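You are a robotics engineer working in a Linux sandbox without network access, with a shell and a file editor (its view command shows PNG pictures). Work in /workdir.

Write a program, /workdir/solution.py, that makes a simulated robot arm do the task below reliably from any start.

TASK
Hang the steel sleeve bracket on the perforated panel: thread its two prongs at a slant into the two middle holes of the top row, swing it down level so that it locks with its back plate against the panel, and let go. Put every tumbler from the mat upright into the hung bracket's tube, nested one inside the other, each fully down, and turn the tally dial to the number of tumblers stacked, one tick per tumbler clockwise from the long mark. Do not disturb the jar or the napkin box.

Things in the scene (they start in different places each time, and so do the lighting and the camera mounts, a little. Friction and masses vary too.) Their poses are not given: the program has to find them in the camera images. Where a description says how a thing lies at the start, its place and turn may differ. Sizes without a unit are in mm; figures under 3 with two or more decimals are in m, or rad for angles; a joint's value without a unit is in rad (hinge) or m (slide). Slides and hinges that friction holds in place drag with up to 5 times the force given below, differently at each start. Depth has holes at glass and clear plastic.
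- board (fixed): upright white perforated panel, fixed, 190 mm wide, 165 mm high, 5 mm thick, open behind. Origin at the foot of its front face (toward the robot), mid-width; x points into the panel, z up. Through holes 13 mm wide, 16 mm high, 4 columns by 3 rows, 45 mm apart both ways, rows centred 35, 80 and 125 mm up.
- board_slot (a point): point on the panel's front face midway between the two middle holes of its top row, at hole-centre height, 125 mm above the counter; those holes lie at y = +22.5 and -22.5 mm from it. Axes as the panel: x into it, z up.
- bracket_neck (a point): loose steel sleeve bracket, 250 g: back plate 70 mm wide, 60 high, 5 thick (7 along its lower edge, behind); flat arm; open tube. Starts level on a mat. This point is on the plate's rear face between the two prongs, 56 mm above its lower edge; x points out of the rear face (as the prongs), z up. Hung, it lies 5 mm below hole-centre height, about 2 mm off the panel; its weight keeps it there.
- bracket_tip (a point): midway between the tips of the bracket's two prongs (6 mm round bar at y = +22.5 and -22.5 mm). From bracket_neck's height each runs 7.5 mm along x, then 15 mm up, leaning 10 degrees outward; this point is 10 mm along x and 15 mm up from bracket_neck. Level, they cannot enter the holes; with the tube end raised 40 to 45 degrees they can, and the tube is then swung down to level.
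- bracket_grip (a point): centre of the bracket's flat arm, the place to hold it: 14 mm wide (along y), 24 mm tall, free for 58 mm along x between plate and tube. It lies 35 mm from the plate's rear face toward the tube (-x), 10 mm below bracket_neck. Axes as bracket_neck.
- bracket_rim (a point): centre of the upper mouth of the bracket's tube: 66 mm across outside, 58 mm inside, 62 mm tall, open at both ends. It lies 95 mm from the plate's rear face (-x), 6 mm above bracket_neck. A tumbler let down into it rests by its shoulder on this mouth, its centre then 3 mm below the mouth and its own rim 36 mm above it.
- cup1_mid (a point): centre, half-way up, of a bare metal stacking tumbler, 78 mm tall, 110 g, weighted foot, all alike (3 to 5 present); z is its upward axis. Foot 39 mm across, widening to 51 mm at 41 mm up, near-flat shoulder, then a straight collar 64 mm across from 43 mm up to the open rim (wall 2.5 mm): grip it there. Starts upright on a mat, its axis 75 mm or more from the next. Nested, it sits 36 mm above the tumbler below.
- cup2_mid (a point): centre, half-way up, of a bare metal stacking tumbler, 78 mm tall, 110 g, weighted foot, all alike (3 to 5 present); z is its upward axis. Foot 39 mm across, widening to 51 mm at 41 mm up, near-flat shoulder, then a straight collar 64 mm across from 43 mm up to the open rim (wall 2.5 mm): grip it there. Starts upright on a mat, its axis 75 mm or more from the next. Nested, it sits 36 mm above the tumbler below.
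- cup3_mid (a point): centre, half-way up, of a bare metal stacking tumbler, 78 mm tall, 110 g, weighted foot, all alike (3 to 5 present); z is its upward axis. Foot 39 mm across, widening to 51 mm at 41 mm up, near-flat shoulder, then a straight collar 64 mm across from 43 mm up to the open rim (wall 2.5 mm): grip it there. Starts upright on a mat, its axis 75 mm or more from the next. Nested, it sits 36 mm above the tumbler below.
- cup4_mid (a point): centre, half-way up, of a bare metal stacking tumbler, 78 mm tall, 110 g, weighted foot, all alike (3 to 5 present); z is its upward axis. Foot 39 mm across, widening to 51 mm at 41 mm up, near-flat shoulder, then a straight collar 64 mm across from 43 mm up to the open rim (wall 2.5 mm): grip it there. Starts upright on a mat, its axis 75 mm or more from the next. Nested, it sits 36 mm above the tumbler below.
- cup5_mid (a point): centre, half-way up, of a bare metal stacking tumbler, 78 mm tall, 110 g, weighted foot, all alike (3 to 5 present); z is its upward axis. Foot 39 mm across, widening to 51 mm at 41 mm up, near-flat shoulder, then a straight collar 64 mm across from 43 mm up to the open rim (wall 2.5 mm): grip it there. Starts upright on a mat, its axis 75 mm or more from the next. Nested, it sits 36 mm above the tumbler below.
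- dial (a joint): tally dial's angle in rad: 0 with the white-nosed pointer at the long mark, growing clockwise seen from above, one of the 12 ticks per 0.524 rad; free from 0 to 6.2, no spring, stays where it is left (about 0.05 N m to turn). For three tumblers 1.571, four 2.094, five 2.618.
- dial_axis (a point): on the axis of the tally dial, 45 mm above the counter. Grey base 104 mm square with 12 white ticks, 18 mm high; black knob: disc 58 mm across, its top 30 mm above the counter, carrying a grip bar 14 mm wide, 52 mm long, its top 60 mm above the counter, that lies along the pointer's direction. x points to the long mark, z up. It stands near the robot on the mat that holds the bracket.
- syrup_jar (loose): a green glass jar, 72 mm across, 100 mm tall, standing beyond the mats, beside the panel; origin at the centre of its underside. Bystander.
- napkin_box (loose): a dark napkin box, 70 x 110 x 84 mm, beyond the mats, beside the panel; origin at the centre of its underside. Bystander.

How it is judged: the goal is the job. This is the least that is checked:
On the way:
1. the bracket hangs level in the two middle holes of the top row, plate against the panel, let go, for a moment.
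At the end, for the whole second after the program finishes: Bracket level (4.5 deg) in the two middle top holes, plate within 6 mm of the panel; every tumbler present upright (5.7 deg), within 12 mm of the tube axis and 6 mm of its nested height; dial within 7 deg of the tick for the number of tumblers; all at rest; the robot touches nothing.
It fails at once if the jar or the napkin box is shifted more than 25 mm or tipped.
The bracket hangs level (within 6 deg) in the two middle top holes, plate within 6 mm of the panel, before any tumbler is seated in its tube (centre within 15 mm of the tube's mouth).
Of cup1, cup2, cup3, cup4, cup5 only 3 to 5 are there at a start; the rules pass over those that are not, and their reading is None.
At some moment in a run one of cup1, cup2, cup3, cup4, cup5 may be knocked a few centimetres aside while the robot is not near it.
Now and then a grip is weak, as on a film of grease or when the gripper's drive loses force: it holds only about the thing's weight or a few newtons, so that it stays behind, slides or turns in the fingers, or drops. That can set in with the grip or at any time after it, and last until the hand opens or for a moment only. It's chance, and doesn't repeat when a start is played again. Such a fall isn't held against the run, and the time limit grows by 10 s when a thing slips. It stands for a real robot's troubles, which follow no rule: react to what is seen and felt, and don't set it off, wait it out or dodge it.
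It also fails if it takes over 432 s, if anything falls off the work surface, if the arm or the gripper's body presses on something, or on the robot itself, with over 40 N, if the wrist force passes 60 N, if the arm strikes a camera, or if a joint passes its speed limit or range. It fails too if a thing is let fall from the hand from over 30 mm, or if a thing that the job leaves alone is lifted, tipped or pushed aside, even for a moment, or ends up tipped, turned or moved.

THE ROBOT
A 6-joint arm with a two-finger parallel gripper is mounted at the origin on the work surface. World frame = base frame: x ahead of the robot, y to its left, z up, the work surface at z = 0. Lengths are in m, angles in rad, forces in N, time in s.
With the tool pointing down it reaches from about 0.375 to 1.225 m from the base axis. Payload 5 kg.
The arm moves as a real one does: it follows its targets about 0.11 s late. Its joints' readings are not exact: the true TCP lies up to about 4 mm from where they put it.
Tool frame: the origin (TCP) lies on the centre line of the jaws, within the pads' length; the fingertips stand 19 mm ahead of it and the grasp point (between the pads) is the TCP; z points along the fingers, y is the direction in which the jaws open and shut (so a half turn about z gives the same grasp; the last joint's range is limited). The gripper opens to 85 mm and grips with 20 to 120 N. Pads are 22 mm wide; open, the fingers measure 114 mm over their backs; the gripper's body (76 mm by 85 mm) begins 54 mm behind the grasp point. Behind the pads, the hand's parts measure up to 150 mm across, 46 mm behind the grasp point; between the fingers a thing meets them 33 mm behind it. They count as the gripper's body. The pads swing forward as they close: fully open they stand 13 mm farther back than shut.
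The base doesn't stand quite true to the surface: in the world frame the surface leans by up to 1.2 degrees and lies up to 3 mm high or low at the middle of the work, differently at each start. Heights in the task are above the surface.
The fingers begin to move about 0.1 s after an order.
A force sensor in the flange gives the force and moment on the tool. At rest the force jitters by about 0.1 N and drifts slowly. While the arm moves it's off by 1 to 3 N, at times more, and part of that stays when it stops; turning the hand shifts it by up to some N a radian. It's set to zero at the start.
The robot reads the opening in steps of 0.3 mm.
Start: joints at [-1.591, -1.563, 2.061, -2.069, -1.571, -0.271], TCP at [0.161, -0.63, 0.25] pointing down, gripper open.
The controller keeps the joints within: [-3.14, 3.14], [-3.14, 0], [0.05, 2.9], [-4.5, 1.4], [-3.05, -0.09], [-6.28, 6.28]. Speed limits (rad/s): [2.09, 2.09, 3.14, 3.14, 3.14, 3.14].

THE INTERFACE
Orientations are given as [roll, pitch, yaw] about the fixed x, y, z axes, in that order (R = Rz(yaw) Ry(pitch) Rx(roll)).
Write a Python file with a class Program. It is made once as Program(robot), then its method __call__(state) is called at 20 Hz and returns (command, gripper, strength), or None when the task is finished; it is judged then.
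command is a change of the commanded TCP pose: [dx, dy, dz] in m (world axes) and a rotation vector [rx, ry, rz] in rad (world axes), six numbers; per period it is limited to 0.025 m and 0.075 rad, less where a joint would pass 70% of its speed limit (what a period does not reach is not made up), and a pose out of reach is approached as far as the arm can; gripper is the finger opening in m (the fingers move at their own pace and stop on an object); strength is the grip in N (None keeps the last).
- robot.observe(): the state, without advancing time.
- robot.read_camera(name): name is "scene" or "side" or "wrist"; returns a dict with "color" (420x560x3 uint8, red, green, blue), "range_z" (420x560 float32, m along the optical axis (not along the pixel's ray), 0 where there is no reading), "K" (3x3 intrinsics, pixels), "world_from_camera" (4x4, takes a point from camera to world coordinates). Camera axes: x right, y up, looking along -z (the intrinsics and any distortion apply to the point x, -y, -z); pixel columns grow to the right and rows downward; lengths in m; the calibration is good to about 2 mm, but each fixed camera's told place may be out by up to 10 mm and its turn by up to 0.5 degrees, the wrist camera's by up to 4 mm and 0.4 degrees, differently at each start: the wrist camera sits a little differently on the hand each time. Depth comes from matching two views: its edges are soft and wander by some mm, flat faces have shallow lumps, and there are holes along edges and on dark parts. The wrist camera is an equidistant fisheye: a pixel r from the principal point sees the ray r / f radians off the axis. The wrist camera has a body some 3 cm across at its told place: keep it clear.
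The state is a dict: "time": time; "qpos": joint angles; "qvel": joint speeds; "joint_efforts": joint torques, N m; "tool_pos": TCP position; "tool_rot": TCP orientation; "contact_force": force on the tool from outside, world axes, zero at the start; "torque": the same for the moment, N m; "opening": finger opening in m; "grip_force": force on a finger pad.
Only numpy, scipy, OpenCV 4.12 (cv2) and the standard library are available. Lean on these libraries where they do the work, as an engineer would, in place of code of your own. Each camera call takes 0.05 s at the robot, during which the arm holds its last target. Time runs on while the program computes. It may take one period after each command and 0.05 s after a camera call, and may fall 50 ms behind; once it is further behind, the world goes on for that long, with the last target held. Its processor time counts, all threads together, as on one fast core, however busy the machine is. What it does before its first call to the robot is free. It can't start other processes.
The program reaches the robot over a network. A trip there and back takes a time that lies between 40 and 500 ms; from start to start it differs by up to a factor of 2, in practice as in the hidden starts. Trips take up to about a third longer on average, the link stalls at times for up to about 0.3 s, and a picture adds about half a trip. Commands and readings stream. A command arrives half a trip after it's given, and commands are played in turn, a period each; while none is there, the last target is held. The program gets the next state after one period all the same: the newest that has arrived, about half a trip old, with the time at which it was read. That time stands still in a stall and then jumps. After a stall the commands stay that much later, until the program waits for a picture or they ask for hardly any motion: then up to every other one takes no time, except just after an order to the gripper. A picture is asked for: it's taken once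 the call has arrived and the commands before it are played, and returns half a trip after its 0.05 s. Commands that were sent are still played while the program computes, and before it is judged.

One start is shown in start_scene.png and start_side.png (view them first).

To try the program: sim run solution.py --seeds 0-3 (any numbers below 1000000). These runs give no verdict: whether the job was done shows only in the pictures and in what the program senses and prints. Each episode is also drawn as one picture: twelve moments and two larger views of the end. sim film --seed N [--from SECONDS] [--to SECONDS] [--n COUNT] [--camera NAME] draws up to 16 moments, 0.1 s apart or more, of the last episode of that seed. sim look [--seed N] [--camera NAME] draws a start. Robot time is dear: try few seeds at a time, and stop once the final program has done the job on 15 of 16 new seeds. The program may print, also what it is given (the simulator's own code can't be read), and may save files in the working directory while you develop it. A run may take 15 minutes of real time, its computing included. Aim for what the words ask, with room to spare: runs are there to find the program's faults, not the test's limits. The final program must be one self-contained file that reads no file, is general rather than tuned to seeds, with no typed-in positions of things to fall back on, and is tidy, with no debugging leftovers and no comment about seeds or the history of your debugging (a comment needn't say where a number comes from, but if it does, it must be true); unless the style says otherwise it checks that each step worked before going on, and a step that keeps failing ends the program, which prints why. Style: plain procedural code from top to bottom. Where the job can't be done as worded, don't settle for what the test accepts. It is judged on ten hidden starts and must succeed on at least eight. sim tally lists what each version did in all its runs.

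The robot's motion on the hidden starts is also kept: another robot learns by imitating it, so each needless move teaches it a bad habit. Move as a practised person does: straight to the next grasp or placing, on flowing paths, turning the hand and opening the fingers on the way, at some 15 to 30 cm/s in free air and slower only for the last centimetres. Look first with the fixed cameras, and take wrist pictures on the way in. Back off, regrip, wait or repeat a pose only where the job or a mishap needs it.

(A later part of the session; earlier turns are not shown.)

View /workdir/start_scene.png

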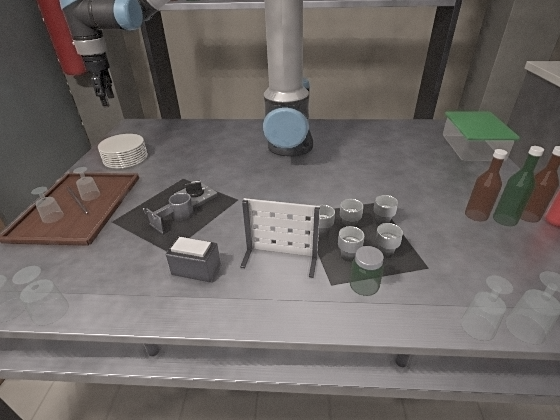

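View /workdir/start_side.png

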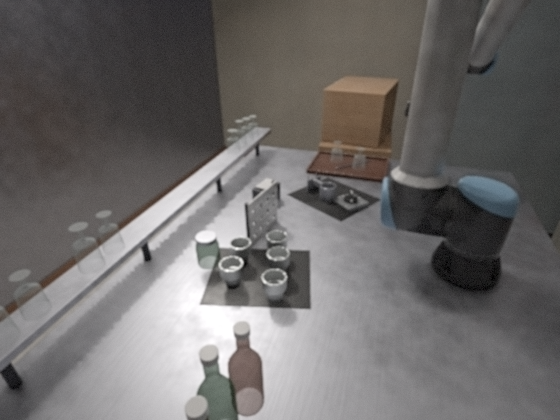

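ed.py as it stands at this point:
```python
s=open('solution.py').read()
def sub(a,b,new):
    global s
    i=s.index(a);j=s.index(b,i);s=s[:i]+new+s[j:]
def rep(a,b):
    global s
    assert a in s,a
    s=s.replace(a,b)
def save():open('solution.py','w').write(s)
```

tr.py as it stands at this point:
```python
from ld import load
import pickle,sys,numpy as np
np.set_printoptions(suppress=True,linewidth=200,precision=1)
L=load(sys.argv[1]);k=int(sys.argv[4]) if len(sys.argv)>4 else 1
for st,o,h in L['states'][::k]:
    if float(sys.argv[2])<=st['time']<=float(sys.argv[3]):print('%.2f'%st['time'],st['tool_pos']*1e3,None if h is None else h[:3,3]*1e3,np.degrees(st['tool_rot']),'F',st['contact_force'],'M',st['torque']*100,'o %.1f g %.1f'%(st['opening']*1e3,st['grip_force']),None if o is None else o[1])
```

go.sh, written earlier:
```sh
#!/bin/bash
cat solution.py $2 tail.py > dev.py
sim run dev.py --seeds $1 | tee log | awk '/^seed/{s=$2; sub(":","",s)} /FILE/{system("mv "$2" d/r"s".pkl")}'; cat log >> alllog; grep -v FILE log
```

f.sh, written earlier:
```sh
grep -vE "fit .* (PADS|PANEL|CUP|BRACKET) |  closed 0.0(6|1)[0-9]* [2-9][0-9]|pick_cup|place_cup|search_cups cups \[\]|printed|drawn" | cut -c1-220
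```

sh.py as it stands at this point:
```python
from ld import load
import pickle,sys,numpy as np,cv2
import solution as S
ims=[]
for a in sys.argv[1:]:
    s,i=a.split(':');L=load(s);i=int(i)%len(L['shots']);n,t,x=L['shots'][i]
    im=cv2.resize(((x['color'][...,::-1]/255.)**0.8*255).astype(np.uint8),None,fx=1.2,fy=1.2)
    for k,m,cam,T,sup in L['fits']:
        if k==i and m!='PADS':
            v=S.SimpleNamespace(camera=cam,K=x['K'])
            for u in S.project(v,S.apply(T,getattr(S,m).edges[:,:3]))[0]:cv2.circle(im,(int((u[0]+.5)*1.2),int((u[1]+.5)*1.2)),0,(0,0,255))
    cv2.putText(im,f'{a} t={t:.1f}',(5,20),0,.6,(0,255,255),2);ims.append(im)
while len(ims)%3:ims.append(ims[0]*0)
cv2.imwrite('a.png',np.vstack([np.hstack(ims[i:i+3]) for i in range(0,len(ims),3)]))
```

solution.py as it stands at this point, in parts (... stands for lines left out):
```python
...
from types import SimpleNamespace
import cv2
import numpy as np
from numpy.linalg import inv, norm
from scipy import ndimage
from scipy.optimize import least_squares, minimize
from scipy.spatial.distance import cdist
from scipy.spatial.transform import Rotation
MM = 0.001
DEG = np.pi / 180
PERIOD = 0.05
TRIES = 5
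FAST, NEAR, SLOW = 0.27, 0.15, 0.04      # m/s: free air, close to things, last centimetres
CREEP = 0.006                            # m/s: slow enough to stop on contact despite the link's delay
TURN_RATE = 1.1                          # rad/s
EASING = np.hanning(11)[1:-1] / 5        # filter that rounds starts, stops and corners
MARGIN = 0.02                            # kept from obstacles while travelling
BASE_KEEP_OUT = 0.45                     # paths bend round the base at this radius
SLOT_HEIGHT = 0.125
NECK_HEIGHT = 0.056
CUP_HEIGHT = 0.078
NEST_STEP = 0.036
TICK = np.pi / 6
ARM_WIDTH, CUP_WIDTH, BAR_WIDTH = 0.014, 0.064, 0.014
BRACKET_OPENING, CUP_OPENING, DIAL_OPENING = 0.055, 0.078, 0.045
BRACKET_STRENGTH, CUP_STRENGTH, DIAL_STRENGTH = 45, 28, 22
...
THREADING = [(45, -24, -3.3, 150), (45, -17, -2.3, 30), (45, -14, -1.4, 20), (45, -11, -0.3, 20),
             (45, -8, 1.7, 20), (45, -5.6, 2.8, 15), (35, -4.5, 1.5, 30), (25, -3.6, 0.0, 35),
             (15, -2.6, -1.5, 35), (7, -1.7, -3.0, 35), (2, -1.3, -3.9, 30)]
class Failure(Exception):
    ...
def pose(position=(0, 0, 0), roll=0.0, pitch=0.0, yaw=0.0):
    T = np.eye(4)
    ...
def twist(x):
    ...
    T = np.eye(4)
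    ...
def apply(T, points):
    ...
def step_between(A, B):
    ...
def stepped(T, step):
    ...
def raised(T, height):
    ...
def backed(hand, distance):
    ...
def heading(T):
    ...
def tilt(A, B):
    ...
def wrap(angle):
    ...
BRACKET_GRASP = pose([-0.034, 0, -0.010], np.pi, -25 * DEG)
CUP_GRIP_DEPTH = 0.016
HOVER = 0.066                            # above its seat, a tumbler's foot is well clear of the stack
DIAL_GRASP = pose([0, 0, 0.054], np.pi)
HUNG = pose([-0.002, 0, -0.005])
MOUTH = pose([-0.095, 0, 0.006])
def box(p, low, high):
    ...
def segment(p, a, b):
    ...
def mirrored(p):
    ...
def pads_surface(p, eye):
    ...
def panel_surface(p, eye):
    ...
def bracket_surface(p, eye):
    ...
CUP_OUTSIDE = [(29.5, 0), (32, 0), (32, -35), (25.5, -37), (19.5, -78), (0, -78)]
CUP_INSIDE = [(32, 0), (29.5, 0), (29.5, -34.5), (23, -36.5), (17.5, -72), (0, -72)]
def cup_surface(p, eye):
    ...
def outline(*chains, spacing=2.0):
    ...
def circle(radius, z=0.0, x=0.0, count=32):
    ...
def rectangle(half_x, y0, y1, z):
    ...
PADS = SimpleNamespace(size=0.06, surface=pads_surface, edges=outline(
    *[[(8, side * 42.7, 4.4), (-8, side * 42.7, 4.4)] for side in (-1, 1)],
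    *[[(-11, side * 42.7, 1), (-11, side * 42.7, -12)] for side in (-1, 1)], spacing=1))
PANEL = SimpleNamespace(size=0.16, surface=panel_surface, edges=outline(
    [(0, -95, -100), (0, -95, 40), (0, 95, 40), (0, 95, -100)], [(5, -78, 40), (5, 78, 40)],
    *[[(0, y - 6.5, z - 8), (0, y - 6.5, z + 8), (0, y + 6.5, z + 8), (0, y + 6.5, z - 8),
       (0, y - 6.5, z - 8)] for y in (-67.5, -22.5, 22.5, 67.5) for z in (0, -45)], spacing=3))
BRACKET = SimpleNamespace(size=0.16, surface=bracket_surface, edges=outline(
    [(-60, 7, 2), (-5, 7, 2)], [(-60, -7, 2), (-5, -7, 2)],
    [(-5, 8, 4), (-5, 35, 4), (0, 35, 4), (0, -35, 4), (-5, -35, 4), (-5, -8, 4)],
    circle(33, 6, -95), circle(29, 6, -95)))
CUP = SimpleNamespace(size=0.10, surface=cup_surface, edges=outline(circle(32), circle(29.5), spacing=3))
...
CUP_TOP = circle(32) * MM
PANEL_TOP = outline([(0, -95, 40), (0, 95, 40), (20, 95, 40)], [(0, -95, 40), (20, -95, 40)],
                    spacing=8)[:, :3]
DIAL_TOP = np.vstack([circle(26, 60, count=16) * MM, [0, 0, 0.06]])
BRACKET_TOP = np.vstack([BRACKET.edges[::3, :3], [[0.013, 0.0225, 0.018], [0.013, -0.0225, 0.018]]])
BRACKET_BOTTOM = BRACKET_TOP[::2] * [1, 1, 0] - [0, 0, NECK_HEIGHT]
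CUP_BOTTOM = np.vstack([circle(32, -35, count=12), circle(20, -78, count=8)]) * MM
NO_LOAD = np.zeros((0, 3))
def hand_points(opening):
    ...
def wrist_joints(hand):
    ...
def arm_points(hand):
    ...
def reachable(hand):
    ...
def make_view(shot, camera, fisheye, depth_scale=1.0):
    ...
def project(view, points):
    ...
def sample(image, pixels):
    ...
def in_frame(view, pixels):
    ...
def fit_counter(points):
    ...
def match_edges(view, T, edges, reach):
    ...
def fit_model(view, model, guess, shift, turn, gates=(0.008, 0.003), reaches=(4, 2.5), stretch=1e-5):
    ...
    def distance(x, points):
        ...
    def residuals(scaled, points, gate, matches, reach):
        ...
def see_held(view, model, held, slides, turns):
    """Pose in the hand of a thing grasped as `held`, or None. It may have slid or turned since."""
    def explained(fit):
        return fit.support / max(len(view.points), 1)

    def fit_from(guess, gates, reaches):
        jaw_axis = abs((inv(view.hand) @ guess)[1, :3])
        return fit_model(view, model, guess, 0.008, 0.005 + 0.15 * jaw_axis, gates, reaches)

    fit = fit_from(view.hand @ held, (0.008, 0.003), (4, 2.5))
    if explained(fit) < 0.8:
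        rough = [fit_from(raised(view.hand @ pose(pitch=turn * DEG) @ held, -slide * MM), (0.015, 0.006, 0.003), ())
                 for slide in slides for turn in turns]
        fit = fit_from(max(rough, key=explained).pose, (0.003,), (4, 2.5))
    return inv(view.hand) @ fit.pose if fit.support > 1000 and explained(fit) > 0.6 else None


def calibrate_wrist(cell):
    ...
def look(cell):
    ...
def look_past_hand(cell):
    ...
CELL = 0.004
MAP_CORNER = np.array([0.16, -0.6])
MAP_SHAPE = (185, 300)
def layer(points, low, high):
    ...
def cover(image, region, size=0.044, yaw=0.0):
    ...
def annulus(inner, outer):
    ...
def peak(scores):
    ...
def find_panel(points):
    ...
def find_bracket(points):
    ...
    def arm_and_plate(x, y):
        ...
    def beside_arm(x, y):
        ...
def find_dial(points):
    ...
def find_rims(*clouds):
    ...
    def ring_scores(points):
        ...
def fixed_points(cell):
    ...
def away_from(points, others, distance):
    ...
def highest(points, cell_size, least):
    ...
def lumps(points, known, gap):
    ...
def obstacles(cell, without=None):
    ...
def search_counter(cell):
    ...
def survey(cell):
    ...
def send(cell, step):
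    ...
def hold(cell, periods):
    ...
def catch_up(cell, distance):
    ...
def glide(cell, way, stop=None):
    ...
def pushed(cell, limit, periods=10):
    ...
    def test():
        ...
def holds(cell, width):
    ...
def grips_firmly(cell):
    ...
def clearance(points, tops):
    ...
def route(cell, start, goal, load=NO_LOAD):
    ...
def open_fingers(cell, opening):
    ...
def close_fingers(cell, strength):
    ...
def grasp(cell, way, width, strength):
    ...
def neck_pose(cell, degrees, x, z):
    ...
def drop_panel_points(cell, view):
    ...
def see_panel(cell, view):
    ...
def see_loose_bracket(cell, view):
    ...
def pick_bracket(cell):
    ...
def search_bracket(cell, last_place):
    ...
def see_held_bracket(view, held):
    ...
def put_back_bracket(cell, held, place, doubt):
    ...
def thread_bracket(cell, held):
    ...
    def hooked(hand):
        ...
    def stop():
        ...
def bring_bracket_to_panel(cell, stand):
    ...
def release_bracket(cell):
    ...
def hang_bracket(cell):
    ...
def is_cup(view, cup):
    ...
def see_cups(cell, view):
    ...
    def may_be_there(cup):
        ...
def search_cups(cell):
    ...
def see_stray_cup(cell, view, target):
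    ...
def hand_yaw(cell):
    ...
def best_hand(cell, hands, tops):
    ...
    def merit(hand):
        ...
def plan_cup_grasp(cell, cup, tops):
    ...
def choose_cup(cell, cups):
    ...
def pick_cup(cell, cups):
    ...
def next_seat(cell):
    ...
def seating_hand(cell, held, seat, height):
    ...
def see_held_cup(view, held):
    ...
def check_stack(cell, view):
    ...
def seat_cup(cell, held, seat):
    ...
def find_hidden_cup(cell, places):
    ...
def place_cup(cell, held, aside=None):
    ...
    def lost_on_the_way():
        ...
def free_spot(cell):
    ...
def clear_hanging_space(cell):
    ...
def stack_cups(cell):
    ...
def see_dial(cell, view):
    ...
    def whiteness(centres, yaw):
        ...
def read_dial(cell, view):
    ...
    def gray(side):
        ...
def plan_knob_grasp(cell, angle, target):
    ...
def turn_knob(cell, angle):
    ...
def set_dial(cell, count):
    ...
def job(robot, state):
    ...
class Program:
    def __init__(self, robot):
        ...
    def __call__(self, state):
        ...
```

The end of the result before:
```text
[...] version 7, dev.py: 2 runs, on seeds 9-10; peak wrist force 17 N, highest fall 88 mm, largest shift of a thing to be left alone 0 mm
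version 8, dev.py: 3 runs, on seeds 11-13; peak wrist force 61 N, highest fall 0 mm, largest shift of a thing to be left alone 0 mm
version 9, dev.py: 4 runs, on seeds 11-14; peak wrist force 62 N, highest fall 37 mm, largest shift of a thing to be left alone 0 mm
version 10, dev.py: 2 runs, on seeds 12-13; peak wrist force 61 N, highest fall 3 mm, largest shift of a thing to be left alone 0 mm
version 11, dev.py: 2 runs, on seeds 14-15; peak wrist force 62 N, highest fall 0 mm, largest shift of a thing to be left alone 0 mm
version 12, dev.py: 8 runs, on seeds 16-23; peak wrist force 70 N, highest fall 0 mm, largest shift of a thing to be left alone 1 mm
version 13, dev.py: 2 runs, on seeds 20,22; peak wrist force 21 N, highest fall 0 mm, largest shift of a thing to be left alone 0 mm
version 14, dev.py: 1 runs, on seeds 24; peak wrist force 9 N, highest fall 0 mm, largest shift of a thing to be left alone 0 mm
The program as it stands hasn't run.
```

```bash
cd /workdir; sed -n 963,990p solution.py; echo ....; tail -45 solution.py; awk 'length>112{print FILENAME":"NR": "length}' solution.py
```

```text

def best_hand(cell, hands, tops):
    """Merit and pose of the best of some hand poses: within reach, with room, turning least."""
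    body, now = hand_points(CUP_OPENING), hand_yaw(cell)
    tops = tops[(norm(tops[:, :2] - hands[0][:2, 3], axis=1) < 0.17) | (tops[:, 2] > 0.14)]

    def merit(hand):
        room = clearance(np.vstack([apply(hand, body), arm_points(hand)]), tops)
        barred = abs(now + wrap(heading(hand) - now)) > 4.0 or not reachable(hand)
        return min(room, 0.016) + min(room, 0.007) - 0.003 * norm(step_between(cell.hand, hand)[3:]) - barred

    return max(((merit(hand), hand) for hand in hands), key=lambda option: option[0])


def plan_cup_grasp(cell, cup, tops):
    """Merit and pose of the best grasp on a tumbler's collar, slanted no more than is needed."""
    if tilt(cup, cell.counter) < 40 * DEG:
        now = heading(inv(cup) @ cell.hand)
        sides, slants = now + np.arange(-180, 180, 10) * DEG, (0, 20, 35)
    else:
        up = cup[:3, :3].T @ cell.counter[:3, 2]
        sides, slants = [np.arctan2(up[1], up[0])], (38, 48, 58)
    plans = []
    for slant in slants:
        hands = [cup @ pose([0, 0, -CUP_GRIP_DEPTH], pitch=slant * DEG, yaw=side) @ pose(roll=np.pi, yaw=yaw)
                 for side in sides for yaw in ((0, np.pi) if slant else (0,))]
        plans.append(best_hand(cell, hands, tops))
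        if plans[-1][0] > 0.003:
....
            yield from open_fingers(cell, CUP_OPENING)
            yield from glide(cell, [(backed(cell.hand, 0.07), NEAR)])
        view = yield from look(cell)
    raise Failure("the dial does not stay at its tick")


# ---------------------------------------------------------------- the job

def job(robot, state):
    cell = SimpleNamespace(robot=robot, state=state, hand=pose(state["tool_pos"], *state["tool_rot"]),
                           opening=0.085, strength=CUP_STRENGTH, depth_scale=1.0, stack=[])
    survey(cell)
    calibrate_wrist(cell)
    counted = len(cell.cups)
    # The dial comes last, unless the stack would then leave the hand no room to turn it.
    tally = None
    if norm((cell.panel @ HUNG @ MOUTH - cell.dial)[:2, 3]) < 0.135:
        tally = counted
        yield from set_dial(cell, tally)
    yield from clear_hanging_space(cell)
    yield from hang_bracket(cell)
    yield from stack_cups(cell)
    if tally != len(cell.stack):
        yield from set_dial(cell, len(cell.stack))
    if len(cell.stack) < counted:
        raise Failure(f"only {len(cell.stack)} of the {counted} tumblers seen at the start are stacked")
    print(f"Done: bracket hung, {len(cell.stack)} tumblers stacked, dial set.")


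class Program:
    def __init__(self, robot):
        self.robot = robot
        self.steps = None

    def __call__(self, state):
        try:
            if self.steps is None:
                self.steps = job(self.robot, state)
                return next(self.steps)
            return self.steps.send(state)
        except StopIteration:
            return None
        except Failure as failure:
            print(f"Stopped: {failure}.")
            return None
solution.py:370: 116
```

```bash
cd /workdir; python3 - <<'E'
from ed import *
import ed
ed.rep('''        rough = [fit_from(raised(view.hand @ pose(pitch=turn * DEG) @ held, -slide * MM), (0.015, 0.006, 0.003), ())
                 for slide in slides for turn in turns]
''','''        guesses = [raised(view.hand @ pose(pitch=turn * DEG) @ held, -slide * MM)
                   for slide in slides for turn in turns]
        rough = [fit_from(guess, (0.015, 0.006, 0.003), ()) for guess in guesses]
''')
ed.save()
E
python3 -c "import solution"; ./go.sh 25-32 | bash f.sh
```

```text
seed 25: ran (86.56 s, 3.32 s of it while the program computed)
  peaks (forces smoothed over 0.04 s; joint_speed as a share of its limit): {'wrist_N': 8.23, 'joint_speed': 0.48}
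       0.0 pick_bracket
      11.6 thread_bracket
      71.4 set_dial
      75.6  dial 254.5 [430.9 191.9   2.   -0.2   0.8 -12.8]
      82.7  dial 150.5 [430.9 191.9   2.   -0.2   0.8 -12.8]
    Done: bracket hung, 5 tumblers stacked, dial set.
    weak at []
seed 26: ran (90.18 s, 3.21 s of it while the program computed)
  peaks (forces smoothed over 0.04 s; joint_speed as a share of its limit): {'wrist_N': 12.19, 'joint_speed': 0.42}
       0.0 pick_bracket
      12.3 thread_bracket
      73.7 set_dial
      78.1  dial 307.0 [483.1 264.3  -2.9  -0.1   0.4  -9.2]
      86.5  dial 150.5 [483.1 264.3  -2.9  -0.1   0.4  -9.2]
    Done: bracket hung, 5 tumblers stacked, dial set.
    weak at [67.5]
seed 27: ran (86.33 s, 2.91 s of it while the program computed)
  peaks (forces smoothed over 0.04 s; joint_speed as a share of its limit): {'wrist_N': 9.78, 'joint_speed': 0.41}
       0.0 pick_bracket
      10.9 thread_bracket
      58.2  guarded False maxF 5.7
      69.9 set_dial
      74.6  dial 276.5 [ 447.4 -313.8   -2.6    0.9   -1.2   12.6]
      82.5  dial 120.5 [ 447.4 -313.8   -2.6    0.9   -1.2   12.6]
    Done: bracket hung, 4 tumblers stacked, dial set.
    weak at [34.1, 57.2]
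seed 28: ran (71.52 s, 2.82 s of it while the program computed)
  peaks (forces smoothed over 0.04 s; joint_speed as a share of its limit): {'wrist_N': 8.64, 'joint_speed': 0.46}
       0.0 pick_bracket
      11.5 thread_bracket
      59.1 set_dial
      62.8  dial 197.0 [373.7 354.    1.4   0.   -0.6  -4.2]
      68.3  dial 121.0 [373.7 354.    1.4   0.   -0.6  -4.2]
    Done: bracket hung, 4 tumblers stacked, dial set.
    weak at []
seed 29: ran (69.12 s, 2.33 s of it while the program computed)
  peaks (forces smoothed over 0.04 s; joint_speed as a share of its limit): {'wrist_N': 20.78, 'joint_speed': 0.45}
       0.0 pick_bracket
      11.8 thread_bracket
      43.6  guarded False maxF 8.2
      54.0 set_dial
      57.5  dial 281.0 [421.1 196.9  -3.2  -0.7   0.5  14.5]
      65.6  dial 91.5 [421.1 196.9  -3.2  -0.7   0.5  14.5]
    Done: bracket hung, 3 tumblers stacked, dial set.
    weak at [42.8]
seed 30: ran (72.13 s, 2.19 s of it while the program computed)
  peaks (forces smoothed over 0.04 s; joint_speed as a share of its limit): {'wrist_N': 23.9, 'joint_speed': 0.52}
       0.0 pick_bracket
       9.8 thread_bracket
      49.7 set_dial
      53.7  dial 321.5 [ 380.5 -221.1   -1.1   -0.1   -1.    28.2]
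      63.1  dial 138.0 [ 380.5 -221.1   -1.1   -0.1   -1.    28.2]
      68.3  dial 91.0 [ 380.5 -221.1   -1.1   -0.1   -1.    28.2]
    Done: bracket hung, 3 tumblers stacked, dial set.
    weak at []
seed 31: ran (64.36 s, 2.17 s of it while the program computed)
  peaks (forces smoothed over 0.04 s; joint_speed as a share of its limit): {'wrist_N': 9.96, 'joint_speed': 0.46}
       0.0 pick_bracket
      10.3 thread_bracket
      48.2 set_dial
      52.6  dial 227.5 [ 399.3 -263.9   -3.1    0.8   -1.1   -9.1]
      60.4  dial 90.5 [ 399.3 -263.9   -3.1    0.8   -1.1   -9.1]
    Done: bracket hung, 3 tumblers stacked, dial set.
    weak at []
seed 32: ran (85.78 s, 3.09 s of it while the program computed)
  peaks (forces smoothed over 0.04 s; joint_speed as a share of its limit): {'wrist_N': 8.88, 'joint_speed': 0.36}
       0.0 pick_bracket
      13.2 thread_bracket
      71.2 set_dial
      75.8  dial 214.5 [354.6 318.5  -1.3   0.3   0.  -13.1]
      82.2  dial 150.5 [354.6 318.5  -1.3   0.3   0.  -13.1]
    Done: bracket hung, 5 tumblers stacked, dial set.
    weak at []
8 run
```

```bash
cd /workdir; grep -i "drawn" log; python3 tr.py 30 54 64 0.3; sim tally | tail -2
```

```text
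seed 25 drawn, picture: /workdir/pics/film_63_25.png
seed 26 drawn, picture: /workdir/pics/film_63_26.png
seed 27 drawn, picture: /workdir/pics/film_63_27.png
seed 28 drawn, picture: /workdir/pics/film_63_28.png
seed 29 drawn, picture: /workdir/pics/film_63_29.png
seed 30 drawn, picture: /workdir/pics/film_63_30.png
seed 31 drawn, picture: /workdir/pics/film_63_31.png
seed 32 drawn, picture: /workdir/pics/film_63_32.png
version 15, dev.py: 8 runs, on seeds 25-32; peak wrist force 24 N, highest fall 0 mm, largest shift of a thing to be left alone 0 mm
The program as it stands hasn't run.
Traceback (most recent call last):
  File "/workdir/tr.py", line 4, in <module>
    L=load(sys.argv[1]);k=int(sys.argv[4]) if len(sys.argv)>4 else 1
                          ~~~^^^^^^^^^^^^^
ValueError: invalid literal for int() with base 10: '0.3'
```

```bash
cd /workdir; python3 tr.py 30 54 68 5
```

View /workdir/pics/film_63_30.png

```text
54.90 [ 348.1 -238.9  133.6] [ 349.5 -238.1  132.2] [179.   -0.2  31.2] F [ 0.2 -4.2  0. ] M [7.7 3.4 6.8] o 78.1 g 0.0 0.045
55.17 [ 348.1 -238.9  133.6] [ 352.8 -236.3  128.9] [179.   -0.2  31.2] F [ 0.1 -4.   0.4] M [8.4 4.5 6.6] o 78.1 g 0.0 0.045
55.38 [ 348.2 -238.9  133.5] [ 356.1 -234.4  125.5] [179.   -0.2  30.9] F [ 0.5 -4.2  0.6] M [8.2 4.3 7.8] o 69.9 g 0.0 0.045
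55.67 [ 350.2 -237.8  131.4] [ 359.5 -232.6  122.2] [179.1  -0.3  21.2] F [-0.4 -2.6  0.7] M [8.5 3.2 6.7] o 44.9 g 0.0 0.045
55.92 [ 353.5 -235.9  128.2] [ 362.8 -230.7  118.8] [179.4  -0.4   5.7] F [-0.4 -3.5  0.1] M [5.4 0.9 4.5] o 44.9 g 0.0 0.045
56.17 [ 357.  -234.   124.7] [ 366.2 -228.8  115.5] [179.7  -0.5 -10.5] F [-1.1 -2.9  0.1] M [6.5 0.6 2.2] o 44.9 g 0.0 0.045
56.41 [ 360.1 -232.2  121.6] [ 369.6 -227.   112.1] [179.9  -0.5 -25.2] F [-1.6 -1.1 -0.6] M [ 3.1 -0.2  2.6] o 44.9 g 0.0 0.045
56.58 [ 362.5 -230.9  119.2] [ 372.9 -225.1  108.8] [-179.9   -0.4  -36.3] F [-0.2 -1.6  0.1] M [ 3.8  0.2 -0.8] o 44.9 g 0.0 0.045
56.88 [ 366.5 -228.7  115.2] [ 376.3 -223.2  105.4] [-179.6   -0.2  -55.2] F [-0.7 -1.2 -0.4] M [ 1.6  1.2 -0.1] o 44.9 g 0.0 0.045
57.17 [ 370.4 -226.5  111.3] [ 378.8 -221.8   92.3] [-179.4    0.   -73.6] F [-0.1  0.3  0.6] M [-0.4  2.5  1. ] o 44.9 g 0.0 0.045
57.39 [ 373.3 -224.9  108.4] [ 379.5 -221.5   63.1] [-179.3    0.2  -87.2] F [ 0.4  0.8 -1.7] M [-1.6  3.5  3.3] o 44.9 g 0.0 0.045
57.64 [ 376.6 -223.1  104.7] [ 379.6 -221.5   53.2] [-179.3    0.5 -102.8] F [ 0.4 -0.3  0.5] M [-1.1  4.6  3.1] o 44.9 g 0.0 0.045
57.91 [ 379.1 -221.9   86.2] [ 379.6 -221.5   52.9] [-179.3    0.7 -112.5] F [0.7 2.2 1.1] M [-0.8  6.1  5.5] o 44.9 g 0.0 0.0
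58.15 [ 379.5 -221.5   61. ] [ 379.6 -221.5   52.9] [-179.3    0.7 -113.3] F [1.7 0.4 0.1] M [-2.9  5.5  5.9] o 44.9 g 0.0 0.0
58.40 [ 379.6 -221.4   53.1] [ 379.6 -221.5   52.9] [-179.3    0.7 -113.3] F [ 2.4  0.5 -0.6] M [-2.2  6.5  6.4] o 44.9 g 0.0 0.0
58.67 [ 379.7 -221.5   52.9] [ 379.6 -221.5   52.9] [-179.3    0.7 -113.3] F [1.3 2.5 3.3] M [40.2 22.2 22.9] o 13.6 g 28.1 0.0
58.89 [ 379.7 -221.5   52.9] [ 379.7 -221.5   52.9] [-179.3    0.7 -113.3] F [1.5 1.9 2.7] M [26.4 11.  22.2] o 13.6 g 28.0 0.0
59.14 [ 379.7 -221.5   52.9] [ 379.7 -221.5   52.9] [-179.3    0.7 -113.3] F [1.6 1.8 2.7] M [26.5 11.2 22.4] o 13.6 g 28.0 0.0
59.39 [ 379.7 -221.5   52.9] [ 379.7 -221.5   52.9] [-179.3    0.7 -113.1] F [1.2 1.8 1.8] M [24.2 15.3 -2.5] o 13.6 g 27.8 0.0
59.65 [ 379.7 -221.5   52.9] [ 379.7 -221.5   52.9] [-179.2    0.6 -105.6] F [-2.2  2.8  5.2] M [ 58.9  92.  -19.2] o 13.6 g 28.3 0.0
59.92 [ 379.5 -221.5   52.9] [ 379.5 -221.5   52.9] [-179.1    0.4  -89.1] F [-7.8  4.6 11.5] M [101.  251.2 -19.2] o 13.6 g 29.1 0.0
60.17 [ 379.3 -221.5   52.8] [ 379.4 -221.5   52.9] [-179.1    0.1  -73.4] F [-12.2   4.4  14.2] M [ 95.3 380.7 -21.9] o 13.6 g 29.6 0.0
60.42 [ 379.1 -221.6   52.9] [ 379.2 -221.6   52.8] [-179.1   -0.1  -58.3] F [-14.9   1.7  13.9] M [ 32.2 456.8 -23.9] o 13.6 g 29.7 0.0
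60.67 [ 378.9 -221.7   52.9] [ 379.  -221.7   52.9] [-179.2   -0.4  -43.1] F [-16.3  -2.1  12.2] M [-41.2 473.1 -25.6] o 13.6 g 29.4 0.0
60.90 [ 378.8 -221.9   52.9] [ 378.8 -221.8   52.9] [-179.3   -0.6  -28.6] F [-15.2  -5.3   9.3] M [-119.8  435.   -26. ] o 13.6 g 28.9 0.0
61.05 [ 378.7 -222.    52.9] [ 378.7 -222.    52.9] [-179.4   -0.7  -19.2] F [-14.8  -6.7   6.3] M [-163.7  398.   -25.5] o 13.6 g 28.5 0.0
61.41 [ 378.6 -222.3   52.9] [ 378.6 -222.2   52.9] [-179.7   -0.9    3.2] F [ -7.7 -11.9  -2.1] M [-270.6  252.7  -24.6] o 13.6 g 27.4 0.0
61.58 [ 378.6 -222.4   53. ] [ 378.6 -222.4   53. ] [-179.9   -0.9   13.9] F [ -5.8 -13.7  -5.2] M [-313.7  176.4  -24.1] o 13.6 g 26.9 0.0
61.88 [ 378.6 -222.6   53. ] [ 378.6 -222.5   53. ] [179.8  -0.9  31.9] F [  0.5 -16.2 -12.3] M [-361.    37.   -21.9] o 13.6 g 26.0 0.078
62.16 [ 378.6 -222.8   53. ] [ 378.6 -222.5   53.1] [179.5  -0.8  49.6] F [  6.  -14.6 -15.8] M [-357.9  -97.7  -19.2] o 13.6 g 25.4 0.078
62.40 [ 378.7 -222.9   53.1] [ 378.3 -222.6   68.8] [179.3  -0.7  64.7] F [ 10.8 -15.8 -18.7] M [-358.7 -196.8  -16.4] o 13.6 g 25.0 0.078
62.65 [ 378.6 -222.5   53. ] [ 377.8 -222.8  104.9] [179.3  -0.6  71.1] F [ 2.  -4.8  0.6] M [ 5.2  8.3 13.6] o 34.3 g 0.0 0.078
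62.89 [ 378.5 -222.4   55.7] [ 377.5 -223.   122.6] [179.3  -0.7  71.3] F [ 1.6 -5.3 -0.6] M [ 4.4  4.7 15. ] o 69.6 g 0.0 0.078
63.11 [ 378.2 -222.6   76.6] [ 377.5 -223.   122.7] [179.3  -0.7  71.3] F [ 2.1 -4.9  0.7] M [ 4.3  5.3 14.4] o 78.1 g 0.0 0.045
64.12 [ 377.5 -223.   123. ] [ 378.6 -222.1  100.8] [179.3  -0.6  71.3] F [ 1.9 -4.9 -0.8] M [ 4.1  4.8 14.1] o 78.1 g 0.0 0.045
64.41 [ 377.5 -223.   123. ] [ 379.4 -221.6   66.1] [179.3  -0.6  71.3] F [ 2.3 -4.8 -0.5] M [ 4.6  4.8 13.5] o 78.1 g 0.0 0.045
64.67 [ 377.7 -222.9  120.8] [ 379.6 -221.5   53.5] [179.3  -0.6  71.2] F [ 2.5 -4.   0.8] M [ 4.1  7.3 13.9] o 55.5 g 0.0 0.045
64.92 [ 379.  -222.2   93.2] [ 379.6 -221.5   52.9] [179.2  -0.6  70.4] F [ 1.3 -5.3 -0.6] M [ 5.3  7.8 13.9] o 44.9 g 0.0 0.0
65.19 [ 379.4 -221.5   61.6] [ 379.6 -221.5   52.9] [179.3  -0.7  70.2] F [ 0.6 -4.1 -1. ] M [ 6.2  8.  14.3] o 44.9 g 0.0 0.0
65.40 [ 379.6 -221.4   53.6] [ 379.6 -221.5   52.9] [179.3  -0.7  70.2] F [ 1.7 -4.3  0.2] M [ 5.1  7.6 13.6] o 44.9 g 0.0 0.0
65.59 [ 379.6 -221.5   52.8] [ 379.6 -221.5   52.9] [179.3  -0.7  70.2] F [ 1.4 -4.5 -0.1] M [ 5.5  7.1 14.2] o 29.1 g 0.0 0.0
65.82 [ 379.7 -221.5   52.9] [ 379.7 -221.5   52.9] [179.3  -0.7  70.2] F [ 1.  -2.9  3.7] M [44.4 26.9 -2.1] o 13.6 g 27.9 0.0
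66.17 [ 379.7 -221.5   52.9] [ 379.7 -221.5   52.9] [179.3  -0.7  70.2] F [ 0.7 -3.3  3.4] M [43.3 25.8 -1.6] o 13.6 g 27.9 0.0
66.38 [ 379.7 -221.5   52.9] [ 379.7 -221.5   52.9] [179.3  -0.7  70.2] F [ 0.9 -3.2  3.8] M [43.3 26.3 -2.5] o 13.6 g 27.9 0.0
66.68 [ 379.7 -221.5   52.9] [ 379.7 -221.5   52.9] [179.2  -0.6  73. ] F [-0.  -2.7  4.7] M [50.2 58.3 -6.6] o 13.6 g 28.2 0.0
66.88 [ 379.6 -221.5   52.9] [ 379.6 -221.5   52.9] [179.2  -0.5  82.6] F [-2.2 -1.8  6.9] M [ 73.8 146.7  -6.4] o 13.6 g 28.6 0.0
67.17 [ 379.4 -221.5   52.9] [ 379.5 -221.5   52.9] [179.1  -0.2  99.9] F [-5.8 -1.7 11.9] M [ 80.7 290.9  -5.3] o 13.6 g 29.3 0.078
67.44 [ 379.2 -221.6   52.9] [ 379.5 -221.5   53.7] [179.1   0.  114.3] F [-8.1 -1.7 12.9] M [ 43.4 369.2  -3.6] o 13.6 g 29.4 0.078
67.69 [ 379.2 -221.6   52.9] [ 379.2 -221.6   75.5] [179.1   0.1 118. ] F [-7.4 -2.4 11.3] M [ 23.7 359.2  -3.9] o 13.6 g 29.3 0.078
67.94 [ 379.5 -221.5   52.9] [ 378.6 -221.9  111. ] [179.    0.1 118.2] F [ 4.2 -2.9  0. ] M [ 3.4  9.3 20.1] o 46.8 g 0.0 0.078
```

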